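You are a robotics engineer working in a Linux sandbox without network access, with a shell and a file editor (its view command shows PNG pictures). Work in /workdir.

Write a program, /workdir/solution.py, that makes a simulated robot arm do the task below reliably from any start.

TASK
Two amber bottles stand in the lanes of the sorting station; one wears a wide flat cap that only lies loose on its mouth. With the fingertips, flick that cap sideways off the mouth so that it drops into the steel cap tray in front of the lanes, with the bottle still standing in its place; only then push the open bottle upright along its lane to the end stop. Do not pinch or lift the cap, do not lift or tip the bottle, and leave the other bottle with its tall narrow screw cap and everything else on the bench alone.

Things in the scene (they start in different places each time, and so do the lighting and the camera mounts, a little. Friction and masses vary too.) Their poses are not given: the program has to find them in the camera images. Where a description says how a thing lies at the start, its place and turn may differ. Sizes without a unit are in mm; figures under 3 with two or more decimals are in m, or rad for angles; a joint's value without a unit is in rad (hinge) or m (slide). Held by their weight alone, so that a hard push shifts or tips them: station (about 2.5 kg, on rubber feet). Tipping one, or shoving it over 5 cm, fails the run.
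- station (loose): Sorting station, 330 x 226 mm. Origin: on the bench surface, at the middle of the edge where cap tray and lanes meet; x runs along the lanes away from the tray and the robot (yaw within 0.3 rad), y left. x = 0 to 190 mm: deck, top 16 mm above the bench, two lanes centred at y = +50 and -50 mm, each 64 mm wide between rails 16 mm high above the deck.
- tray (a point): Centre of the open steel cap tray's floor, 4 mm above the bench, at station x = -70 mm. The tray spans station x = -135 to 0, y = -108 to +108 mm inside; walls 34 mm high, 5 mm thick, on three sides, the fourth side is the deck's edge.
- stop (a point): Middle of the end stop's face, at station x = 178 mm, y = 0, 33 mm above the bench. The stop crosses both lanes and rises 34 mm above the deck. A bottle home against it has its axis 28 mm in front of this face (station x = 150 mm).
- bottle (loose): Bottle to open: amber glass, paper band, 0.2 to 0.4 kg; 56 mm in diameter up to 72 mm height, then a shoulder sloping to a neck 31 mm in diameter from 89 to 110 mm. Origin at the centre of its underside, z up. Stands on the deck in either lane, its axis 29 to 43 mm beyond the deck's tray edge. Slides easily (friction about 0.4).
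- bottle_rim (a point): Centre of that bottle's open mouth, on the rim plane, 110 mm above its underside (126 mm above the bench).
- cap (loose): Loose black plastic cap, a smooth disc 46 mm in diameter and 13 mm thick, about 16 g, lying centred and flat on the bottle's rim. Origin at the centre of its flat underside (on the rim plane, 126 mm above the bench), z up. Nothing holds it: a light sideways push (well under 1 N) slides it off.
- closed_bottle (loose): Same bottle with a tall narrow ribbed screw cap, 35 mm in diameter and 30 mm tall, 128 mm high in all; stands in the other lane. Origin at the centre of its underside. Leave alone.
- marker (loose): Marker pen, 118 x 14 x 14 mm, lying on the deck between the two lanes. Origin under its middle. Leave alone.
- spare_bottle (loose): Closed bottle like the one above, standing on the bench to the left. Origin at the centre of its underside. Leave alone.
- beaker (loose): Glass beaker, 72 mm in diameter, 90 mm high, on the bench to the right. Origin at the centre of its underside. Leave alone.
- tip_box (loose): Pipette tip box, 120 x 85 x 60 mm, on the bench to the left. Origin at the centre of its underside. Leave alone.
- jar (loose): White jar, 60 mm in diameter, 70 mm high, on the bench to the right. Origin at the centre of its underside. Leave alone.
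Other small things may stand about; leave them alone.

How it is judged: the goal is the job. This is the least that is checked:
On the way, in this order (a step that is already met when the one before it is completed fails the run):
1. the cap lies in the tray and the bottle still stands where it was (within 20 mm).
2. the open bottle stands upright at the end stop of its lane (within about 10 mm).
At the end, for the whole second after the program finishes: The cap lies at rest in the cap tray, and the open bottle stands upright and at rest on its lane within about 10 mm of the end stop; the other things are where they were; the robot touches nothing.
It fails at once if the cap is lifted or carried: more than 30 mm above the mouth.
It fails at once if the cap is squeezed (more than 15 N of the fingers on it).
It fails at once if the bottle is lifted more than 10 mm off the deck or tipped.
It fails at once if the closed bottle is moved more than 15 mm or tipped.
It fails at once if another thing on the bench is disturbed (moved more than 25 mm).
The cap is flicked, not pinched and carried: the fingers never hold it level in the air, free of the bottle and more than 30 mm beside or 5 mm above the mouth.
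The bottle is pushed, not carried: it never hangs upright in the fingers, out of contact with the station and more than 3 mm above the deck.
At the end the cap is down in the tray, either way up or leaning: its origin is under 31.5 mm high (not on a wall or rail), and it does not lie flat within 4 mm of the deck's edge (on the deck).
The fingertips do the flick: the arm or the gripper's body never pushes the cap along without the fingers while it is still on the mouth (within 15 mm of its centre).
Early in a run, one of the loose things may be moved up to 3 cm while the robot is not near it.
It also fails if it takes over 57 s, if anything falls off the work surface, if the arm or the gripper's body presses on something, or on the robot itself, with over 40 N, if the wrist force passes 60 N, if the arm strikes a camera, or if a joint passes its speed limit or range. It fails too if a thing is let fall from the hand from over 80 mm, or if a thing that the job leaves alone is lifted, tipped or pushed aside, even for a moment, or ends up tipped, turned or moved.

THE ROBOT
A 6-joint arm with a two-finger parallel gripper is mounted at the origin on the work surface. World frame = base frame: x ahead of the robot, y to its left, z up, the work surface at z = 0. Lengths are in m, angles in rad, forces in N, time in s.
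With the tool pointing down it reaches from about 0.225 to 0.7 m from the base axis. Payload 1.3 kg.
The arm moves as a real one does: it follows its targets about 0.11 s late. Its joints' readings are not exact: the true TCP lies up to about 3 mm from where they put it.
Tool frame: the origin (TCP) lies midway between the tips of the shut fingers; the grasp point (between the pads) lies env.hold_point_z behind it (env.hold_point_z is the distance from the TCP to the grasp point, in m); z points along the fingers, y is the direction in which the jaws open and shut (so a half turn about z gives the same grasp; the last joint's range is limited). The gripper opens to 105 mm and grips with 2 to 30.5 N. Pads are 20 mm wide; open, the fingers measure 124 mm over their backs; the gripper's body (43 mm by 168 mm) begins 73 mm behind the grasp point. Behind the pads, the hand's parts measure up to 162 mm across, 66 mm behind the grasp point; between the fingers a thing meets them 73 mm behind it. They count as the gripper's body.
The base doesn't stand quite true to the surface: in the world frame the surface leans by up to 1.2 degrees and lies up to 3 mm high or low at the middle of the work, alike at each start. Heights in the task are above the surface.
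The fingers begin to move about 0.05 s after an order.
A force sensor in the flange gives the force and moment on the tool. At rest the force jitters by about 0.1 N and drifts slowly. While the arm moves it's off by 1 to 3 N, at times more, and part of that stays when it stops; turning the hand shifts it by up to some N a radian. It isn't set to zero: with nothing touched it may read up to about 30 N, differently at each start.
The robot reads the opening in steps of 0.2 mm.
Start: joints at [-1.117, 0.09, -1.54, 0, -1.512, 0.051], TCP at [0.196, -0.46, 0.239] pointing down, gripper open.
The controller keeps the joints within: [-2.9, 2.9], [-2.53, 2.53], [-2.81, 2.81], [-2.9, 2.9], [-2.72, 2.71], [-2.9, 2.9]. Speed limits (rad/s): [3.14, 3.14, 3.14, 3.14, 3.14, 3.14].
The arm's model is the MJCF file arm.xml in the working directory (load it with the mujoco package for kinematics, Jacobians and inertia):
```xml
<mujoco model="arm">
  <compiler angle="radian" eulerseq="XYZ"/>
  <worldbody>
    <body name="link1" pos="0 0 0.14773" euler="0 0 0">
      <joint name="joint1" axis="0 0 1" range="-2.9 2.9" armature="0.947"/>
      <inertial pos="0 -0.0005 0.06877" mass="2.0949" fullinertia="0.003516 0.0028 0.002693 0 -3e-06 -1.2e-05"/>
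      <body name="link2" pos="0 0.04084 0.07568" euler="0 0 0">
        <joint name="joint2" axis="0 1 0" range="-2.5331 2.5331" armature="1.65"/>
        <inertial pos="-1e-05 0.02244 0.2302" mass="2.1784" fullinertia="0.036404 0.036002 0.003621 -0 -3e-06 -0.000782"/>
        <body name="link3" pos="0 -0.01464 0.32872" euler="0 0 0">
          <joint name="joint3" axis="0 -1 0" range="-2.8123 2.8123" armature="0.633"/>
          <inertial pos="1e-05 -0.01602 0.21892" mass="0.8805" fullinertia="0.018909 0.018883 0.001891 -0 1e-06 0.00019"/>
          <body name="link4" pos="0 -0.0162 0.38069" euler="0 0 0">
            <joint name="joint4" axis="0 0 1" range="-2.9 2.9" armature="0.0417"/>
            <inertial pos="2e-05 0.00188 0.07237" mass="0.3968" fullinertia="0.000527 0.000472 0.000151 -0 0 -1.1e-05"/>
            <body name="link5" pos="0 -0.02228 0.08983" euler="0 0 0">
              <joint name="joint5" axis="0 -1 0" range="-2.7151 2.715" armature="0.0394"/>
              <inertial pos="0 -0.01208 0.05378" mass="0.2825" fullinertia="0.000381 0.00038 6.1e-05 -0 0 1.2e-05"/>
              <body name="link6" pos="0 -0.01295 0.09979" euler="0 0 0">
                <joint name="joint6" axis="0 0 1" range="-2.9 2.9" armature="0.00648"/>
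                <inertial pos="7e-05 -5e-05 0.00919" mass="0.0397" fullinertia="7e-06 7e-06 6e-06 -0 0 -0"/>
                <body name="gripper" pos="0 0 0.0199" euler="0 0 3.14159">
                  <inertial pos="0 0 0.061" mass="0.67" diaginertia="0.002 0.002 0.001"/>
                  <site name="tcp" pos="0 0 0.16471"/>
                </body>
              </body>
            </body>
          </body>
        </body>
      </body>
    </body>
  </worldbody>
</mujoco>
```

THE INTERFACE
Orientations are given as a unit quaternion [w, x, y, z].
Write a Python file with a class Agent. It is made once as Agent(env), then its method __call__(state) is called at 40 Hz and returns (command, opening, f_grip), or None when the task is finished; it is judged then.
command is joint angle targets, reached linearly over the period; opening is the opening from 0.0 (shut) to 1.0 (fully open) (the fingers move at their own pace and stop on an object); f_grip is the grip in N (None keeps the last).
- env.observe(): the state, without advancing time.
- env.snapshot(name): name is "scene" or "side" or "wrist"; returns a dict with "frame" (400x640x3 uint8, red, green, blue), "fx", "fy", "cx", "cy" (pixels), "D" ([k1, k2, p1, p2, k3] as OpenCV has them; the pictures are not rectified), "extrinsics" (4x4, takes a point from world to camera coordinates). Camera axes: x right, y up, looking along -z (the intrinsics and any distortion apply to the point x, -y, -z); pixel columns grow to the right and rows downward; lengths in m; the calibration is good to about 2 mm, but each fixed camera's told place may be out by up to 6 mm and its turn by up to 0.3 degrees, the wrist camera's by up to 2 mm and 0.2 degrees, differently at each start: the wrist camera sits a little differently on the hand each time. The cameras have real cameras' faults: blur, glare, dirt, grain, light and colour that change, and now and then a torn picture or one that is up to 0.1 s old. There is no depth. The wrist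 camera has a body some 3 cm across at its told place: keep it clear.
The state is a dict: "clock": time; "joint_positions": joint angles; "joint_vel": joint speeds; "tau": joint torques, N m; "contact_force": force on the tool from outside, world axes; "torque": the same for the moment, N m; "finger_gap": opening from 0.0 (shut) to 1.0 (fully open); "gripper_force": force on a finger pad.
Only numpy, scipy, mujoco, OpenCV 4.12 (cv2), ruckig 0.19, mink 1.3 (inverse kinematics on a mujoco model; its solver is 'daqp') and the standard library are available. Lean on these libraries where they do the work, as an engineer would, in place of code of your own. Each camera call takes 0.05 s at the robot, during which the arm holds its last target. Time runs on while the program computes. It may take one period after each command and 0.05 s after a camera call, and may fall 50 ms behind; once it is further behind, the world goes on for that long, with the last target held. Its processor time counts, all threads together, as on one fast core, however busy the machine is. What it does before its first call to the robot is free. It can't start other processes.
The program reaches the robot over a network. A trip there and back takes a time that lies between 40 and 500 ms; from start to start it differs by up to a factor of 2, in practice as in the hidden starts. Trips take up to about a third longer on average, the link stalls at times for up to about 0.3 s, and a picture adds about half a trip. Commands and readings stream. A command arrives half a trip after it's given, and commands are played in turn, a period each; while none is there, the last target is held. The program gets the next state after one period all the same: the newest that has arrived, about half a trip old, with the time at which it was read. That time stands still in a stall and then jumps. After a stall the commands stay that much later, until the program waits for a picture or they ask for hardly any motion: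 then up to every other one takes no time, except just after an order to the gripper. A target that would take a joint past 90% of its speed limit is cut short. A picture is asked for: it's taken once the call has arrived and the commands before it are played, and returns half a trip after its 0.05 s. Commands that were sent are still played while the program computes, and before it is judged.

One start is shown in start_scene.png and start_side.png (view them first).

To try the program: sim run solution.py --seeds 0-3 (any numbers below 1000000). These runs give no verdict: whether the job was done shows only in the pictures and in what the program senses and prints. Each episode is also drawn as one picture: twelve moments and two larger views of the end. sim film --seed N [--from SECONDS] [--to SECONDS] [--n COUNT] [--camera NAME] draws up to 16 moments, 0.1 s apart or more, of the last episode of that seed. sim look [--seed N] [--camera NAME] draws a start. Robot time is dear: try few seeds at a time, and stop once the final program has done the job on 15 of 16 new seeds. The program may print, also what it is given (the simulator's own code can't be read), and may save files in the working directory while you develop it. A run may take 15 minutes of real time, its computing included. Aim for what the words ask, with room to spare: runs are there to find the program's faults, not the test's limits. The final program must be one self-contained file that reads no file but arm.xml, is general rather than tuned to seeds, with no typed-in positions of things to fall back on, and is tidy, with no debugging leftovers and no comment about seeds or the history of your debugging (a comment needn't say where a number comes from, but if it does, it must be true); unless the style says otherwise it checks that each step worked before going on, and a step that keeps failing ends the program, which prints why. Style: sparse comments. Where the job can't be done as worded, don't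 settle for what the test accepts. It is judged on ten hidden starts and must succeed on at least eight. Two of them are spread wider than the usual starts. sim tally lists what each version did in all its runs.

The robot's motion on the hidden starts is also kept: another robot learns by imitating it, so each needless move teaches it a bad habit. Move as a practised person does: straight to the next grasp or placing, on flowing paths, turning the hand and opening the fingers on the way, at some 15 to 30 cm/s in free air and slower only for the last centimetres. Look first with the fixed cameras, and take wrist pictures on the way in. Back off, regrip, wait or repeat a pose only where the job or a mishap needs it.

View /workdir/start_scene.png

View /workdir/start_side.png

```bash
cd /workdir; ls -la; sim --help; sim run --help; sim look --help; sim film --help; nproc; python -V
```

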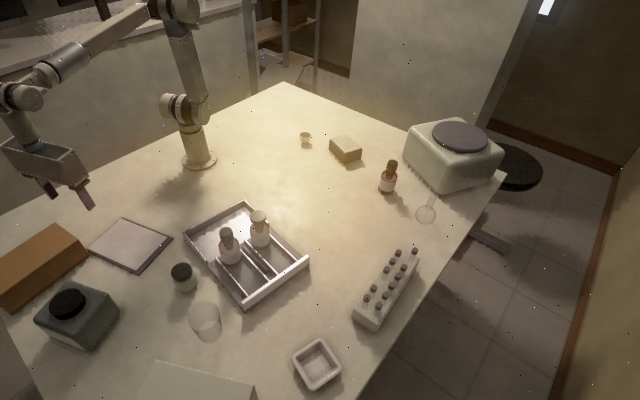

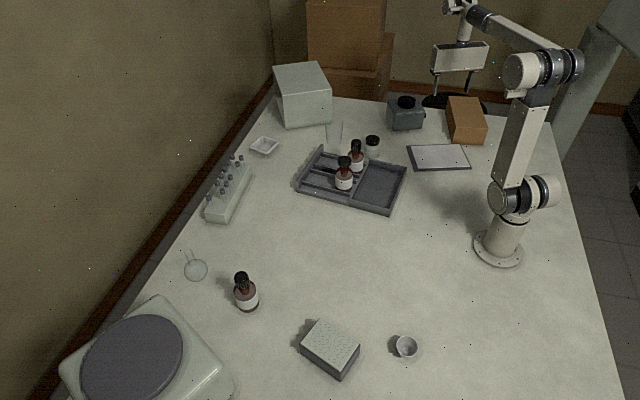

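```text
total 752
drwxr-xr-x  3 agent agent   4096 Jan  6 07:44 .
drwxr-xr-x 23 root  root    4096 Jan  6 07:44 ..
-rw-r--r--  1 agent agent   2062 Jan  1  1970 arm.xml
drwxr-xr-x  2 agent agent   4096 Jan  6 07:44 pics
-rw-r--r--  1 agent agent 318391 Jan  1  1970 start_scene.png
-rw-r--r--  1 agent agent 433002 Jan  1  1970 start_side.png
usage: sim [-h] {run,look,film,tally} ...

positional arguments:
  {run,look,film,tally}

options:
  -h, --help            show this help message and exit
usage: sim run [-h] [--seeds SEEDS] [--film] program

positional arguments:
  program

options:
  -h, --help     show this help message and exit
  --seeds SEEDS
  --film
usage: sim look [-h] [--seed SEED] [--camera CAMERA]

options:
  -h, --help       show this help message and exit
  --seed SEED
  --camera CAMERA
usage: sim film [-h] [--seed SEED] [--from START] [--to STOP] [--n N]
                [--camera CAMERA]

options:
  -h, --help       show this help message and exit
  --seed SEED
  --from START
  --to STOP
  --n N
  --camera CAMERA
4
Python 3.13.15
```

```bash
cd /workdir; sim look --seed 1; sim look --seed 1 --camera wrist; sim look --seed 2; ls pics; sim tally; python -c "import matplotlib" ; pip list 2>/dev/null
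```

```text
picture: /workdir/pics/look_1.png
picture: /workdir/pics/look_2.png
picture: /workdir/pics/look_3.png
look_1.png
look_2.png
look_3.png
no runs yet
Traceback (most recent call last):
  File "<string>", line 1, in <module>
    import matplotlib
ModuleNotFoundError: No module named 'matplotlib'
```

View /workdir/pics/look_1.png

View /workdir/pics/look_2.png

View /workdir/pics/look_3.png

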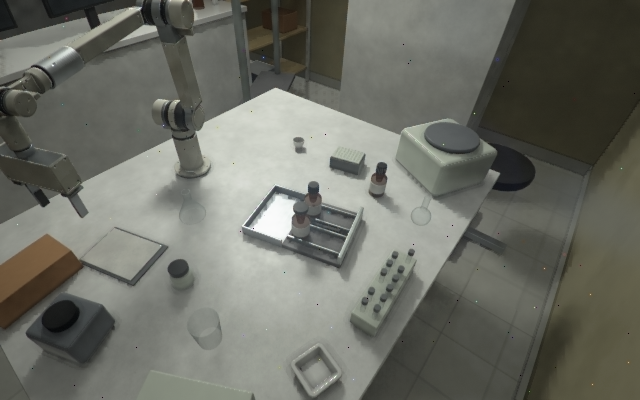

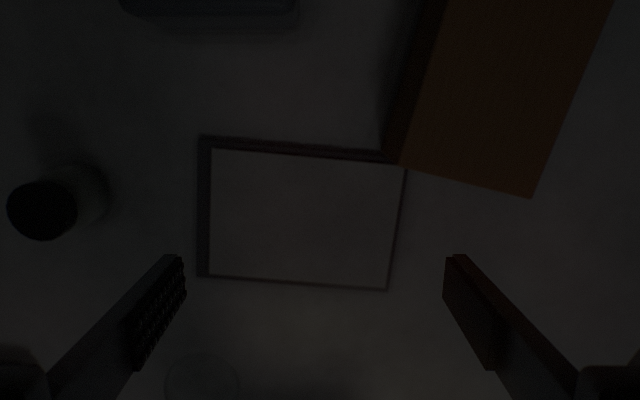

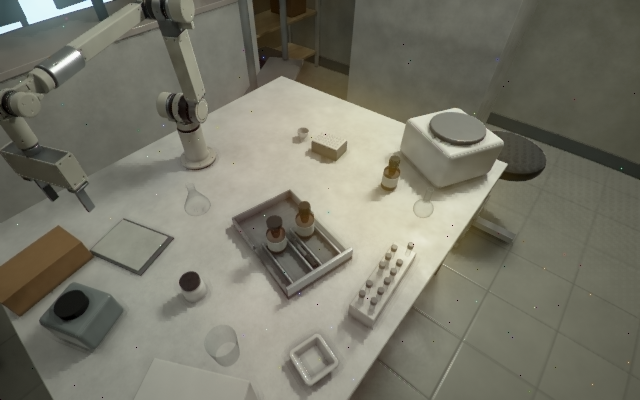

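```bash
cd /workdir; mkdir -p data dev; cat > dev/probe.py <<'E'
import numpy as np, pickle, time, os
class Agent:
    def __init__(s, env):
        s.env=env; s.n=0
        print([a for a in dir(env) if not a.startswith('_')], env.hold_point_z)
    def __call__(s, st):
        if s.n==0:
            out=[]
            print(st)
            for n in ['scene','side','wrist','scene','side']:
                d=s.env.snapshot(n); o=s.env.observe(); out.append((n,d,o))
                print(n,o['clock'],{k:(np.round(v,4).tolist()) for k,v in d.items() if k!='frame'})
            pickle.dump(out,open('data/probe_%d.pkl'%len(os.listdir('data')),'wb'))
        s.n+=1
        return None
E
sim run dev/probe.py --seeds 0; ls data pics
```

```text
seed 0: ran (2.94 s)
  peaks (forces smoothed over 0.04 s; joint_speed as a share of its limit): {'wrist_N': 0.02, 'joint_speed': 0.0}
  printed:
    ['Unreachable', 'hold_point_z', 'observe', 'snapshot'] 0.0115
    {'clock': 0.0, 'joint_positions': array([-1.11750695e+00,  9.09317577e-02, -1.54185016e+00,  1.29778308e-04,
           -1.51149775e+00,  5.04589606e-02]), 'joint_vel': array([ 1.26560608e-03, -8.28261017e-04, -1.47212339e-03, -1.00020069e-03,
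           -2.88891906e-03, -2.57986138e-06]), 'tau': array([-1.14034770e-01, -1.17762234e+01,  8.23759345e+00, -3.57082590e-01,
           -8.33464368e-03,  1.50220458e-03]), 'contact_force': array([  3.69518623,   6.61181824, -11.04351668]), 'torque': array([ 0.21384503, -0.0214316 ,  0.0595397 ]), 'gripper_force': 0.0, 'finger_gap': 1.0007138777841234}
    scene 0.225 {'fx': 325.38, 'fy': 324.04, 'cx': 300.79, 'cy': 206.64, 'D': [0.023, -0.038, 0.0, 0.0, 0.0], 'extrinsics': [[0.7592, 0.6508, 0.0126, -0.4154], [-0.4848, 0.5524, 0.6781, 0.1812], [0.4343, -0.5209, 0.7349, -1.3002], [0.0, 0.0, 0.0, 1.0]]}
    side 0.5583 {'fx': 387.2, 'fy': 387.2, 'cx': 323.5, 'cy': 198.7, 'D': [0.0, 0.0, 0.0, 0.0, 0.0], 'extrinsics': [[-0.9553, -0.2955, 0.0001, 0.519], [0.2058, -0.665, 0.7179, -0.1751], [-0.2121, 0.6859, 0.6962, -1.1009], [0.0, 0.0, 0.0, 1.0]]}
    wrist 0.9 {'fx': 390.76, 'fy': 390.24, 'cx': 317.52, 'cy': 200.43, 'D': [-0.0522, 0.0589, 0.0002, 0.0008, -0.0194], 'extrinsics': [[-0.9198, -0.3923, -0.0006, -0.0003], [0.3771, -0.8836, -0.2776, -0.4424], [0.1084, -0.2555, 0.9607, -0.5265], [0.0, 0.0, 0.0, 1.0]]}
    scene 1.2167 {'fx': 325.38, 'fy': 324.04, 'cx': 300.79, 'cy': 206.64, 'D': [0.023, -0.038, 0.0, 0.0, 0.0], 'extrinsics': [[0.7592, 0.6508, 0.0126, -0.4154], [-0.4848, 0.5524, 0.6781, 0.1812], [0.4343, -0.5209, 0.7349, -1.3002], [0.0, 0.0, 0.0, 1.0]]}
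    side 1.55 {'fx': 387.2, 'fy': 387.2, 'cx': 323.5, 'cy': 198.7, 'D': [0.0, 0.0, 0.0, 0.0, 0.0], 'extrinsics': [[-0.9553, -0.2955, 0.0001, 0.519], [0.2058, -0.665, 0.7179, -0.1751], [-0.2121, 0.6859, 0.6962, -1.1009], [0.0, 0.0, 0.0, 1.0]]}
1 run
data:
probe_0.pkl

pics:
look_1.png
look_2.png
look_3.png
```

```bash
cd /workdir; cat > dev/a.py <<'E'
import pickle,numpy as np,mujoco,cv2
np.set_printoptions(precision=4,suppress=True)
o=pickle.load(open('data/probe_0.pkl','rb'))
m=mujoco.MjModel.from_xml_path('arm.xml');d=mujoco.MjData(m)
for n,s,st in o[:3]:
    T=np.linalg.inv(s['extrinsics']);print(n,T)
d.qpos[:]=st['joint_positions'];mujoco.mj_forward(m,d)
H=np.eye(4);H[:3,:3]=d.site_xmat[0].reshape(3,3);H[:3,3]=d.site_xpos[0]
print(H);print(np.linalg.inv(H)@T)
w=o[2][1]['frame'];print(w.mean())
cv2.imwrite('pics/t.png',np.vstack([np.hstack([o[0][1]['frame'],o[1][1]['frame']]),np.hstack([w,np.clip(w*(110/w.mean()),0,255).astype(np.uint8)])])[...,::-1])
E
python dev/a.py
```

View /workdir/pics/t.png

```text
scene [[ 0.7592 -0.4848  0.4343  0.9678]
 [ 0.6508  0.5524 -0.5209 -0.5071]
 [ 0.0126  0.6781  0.7349  0.8378]
 [ 0.      0.      0.      1.    ]]
side [[-0.9553  0.2058 -0.2121  0.2984]
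 [-0.2955 -0.665   0.6859  0.792 ]
 [ 0.0001  0.7179  0.6962  0.8921]
 [ 0.      0.      0.      1.    ]]
wrist [[-0.9198  0.3771  0.1084  0.2236]
 [-0.3923 -0.8836 -0.2555 -0.5256]
 [-0.0006 -0.2776  0.9607  0.3831]
 [ 0.      0.      0.      1.    ]]
[[ 0.392  -0.92   -0.0011  0.1957]
 [-0.92   -0.392   0.0025 -0.4594]
 [-0.0027  0.     -1.      0.2372]
 [ 0.      0.      0.      1.    ]]
[[ 0.0004  0.9615  0.2749  0.0715]
 [ 1.     -0.0006  0.0005  0.0003]
 [ 0.0006  0.2749 -0.9615 -0.1461]
 [ 0.      0.      0.      1.    ]]
140.59758854166665
```

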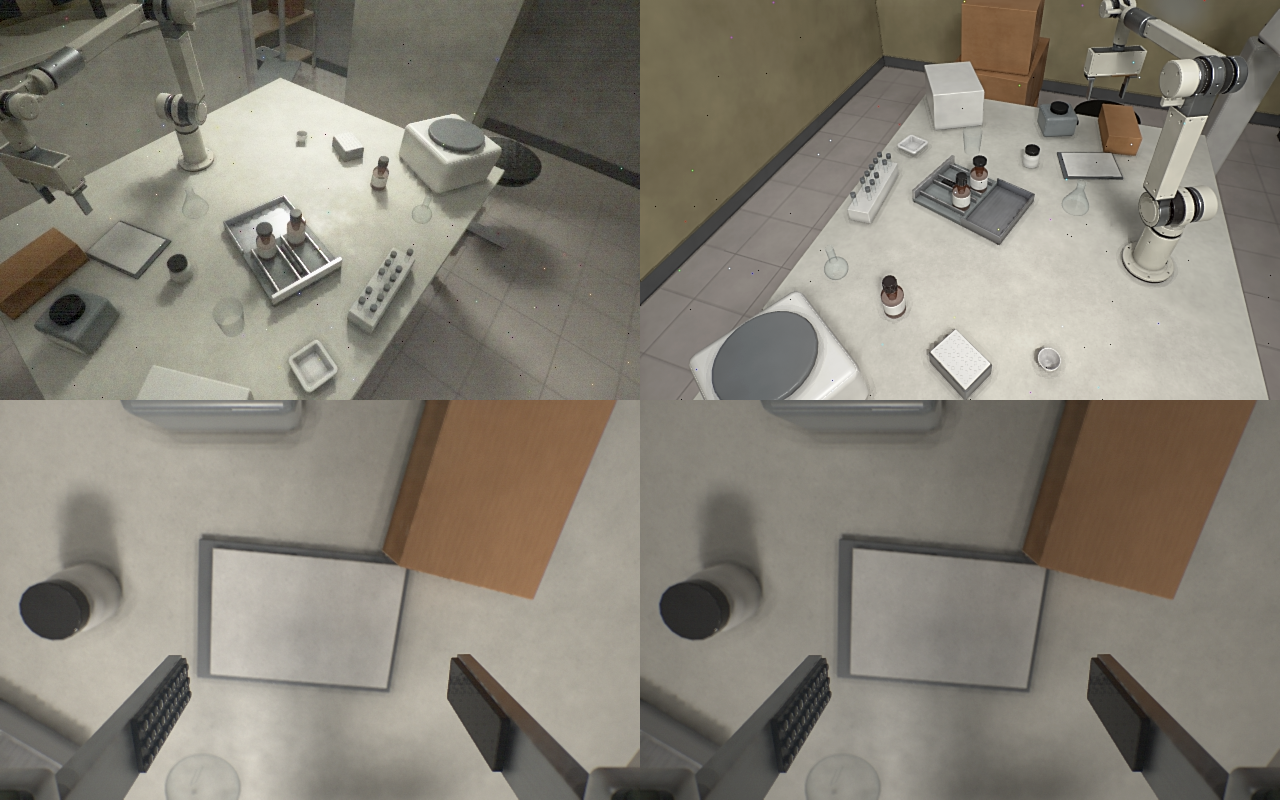

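```bash
cd /workdir; cat > dev/b.py <<'E'
import pickle,numpy as np,cv2
o=pickle.load(open('data/probe_0.pkl','rb'))
def proj(s,P):
    c=P@s['extrinsics'][:3,:3].T+s['extrinsics'][:3,3]
    x,y=c[...,0]/-c[...,2],c[...,1]/c[...,2]
    r=x*x+y*y;k=s['D'];f=1+k[0]*r+k[1]*r*r+k[4]*r**3
    return np.stack([s['fx']*x*f+s['cx'],s['fy']*y*f+s['cy']],-1)
X,Y=np.meshgrid(np.arange(.15,.8,.001),np.arange(.3,-.3,-.001))
ims=[]
for n,s,st in o[:2]:
    uv=proj(s,np.stack([X,Y,X*0+.034],-1)).astype(np.float32)
    ims.append(cv2.remap(s['frame'],uv,None,cv2.INTER_CUBIC))
a=cv2.resize(o[0][1]['frame'][180:320,200:362],None,fx=4,fy=4,interpolation=cv2.INTER_CUBIC)
b=cv2.resize(o[1][1]['frame'][125:265,255:418],None,fx=4,fy=4,interpolation=cv2.INTER_CUBIC)
t=np.hstack(ims);u=np.hstack([a,b]);w=min(t.shape[1],u.shape[1])
cv2.imwrite('pics/t.png',np.vstack([t[:,:w],u[:,:w]])[...,::-1])
E
python dev/b.py
```

View /workdir/pics/t.png

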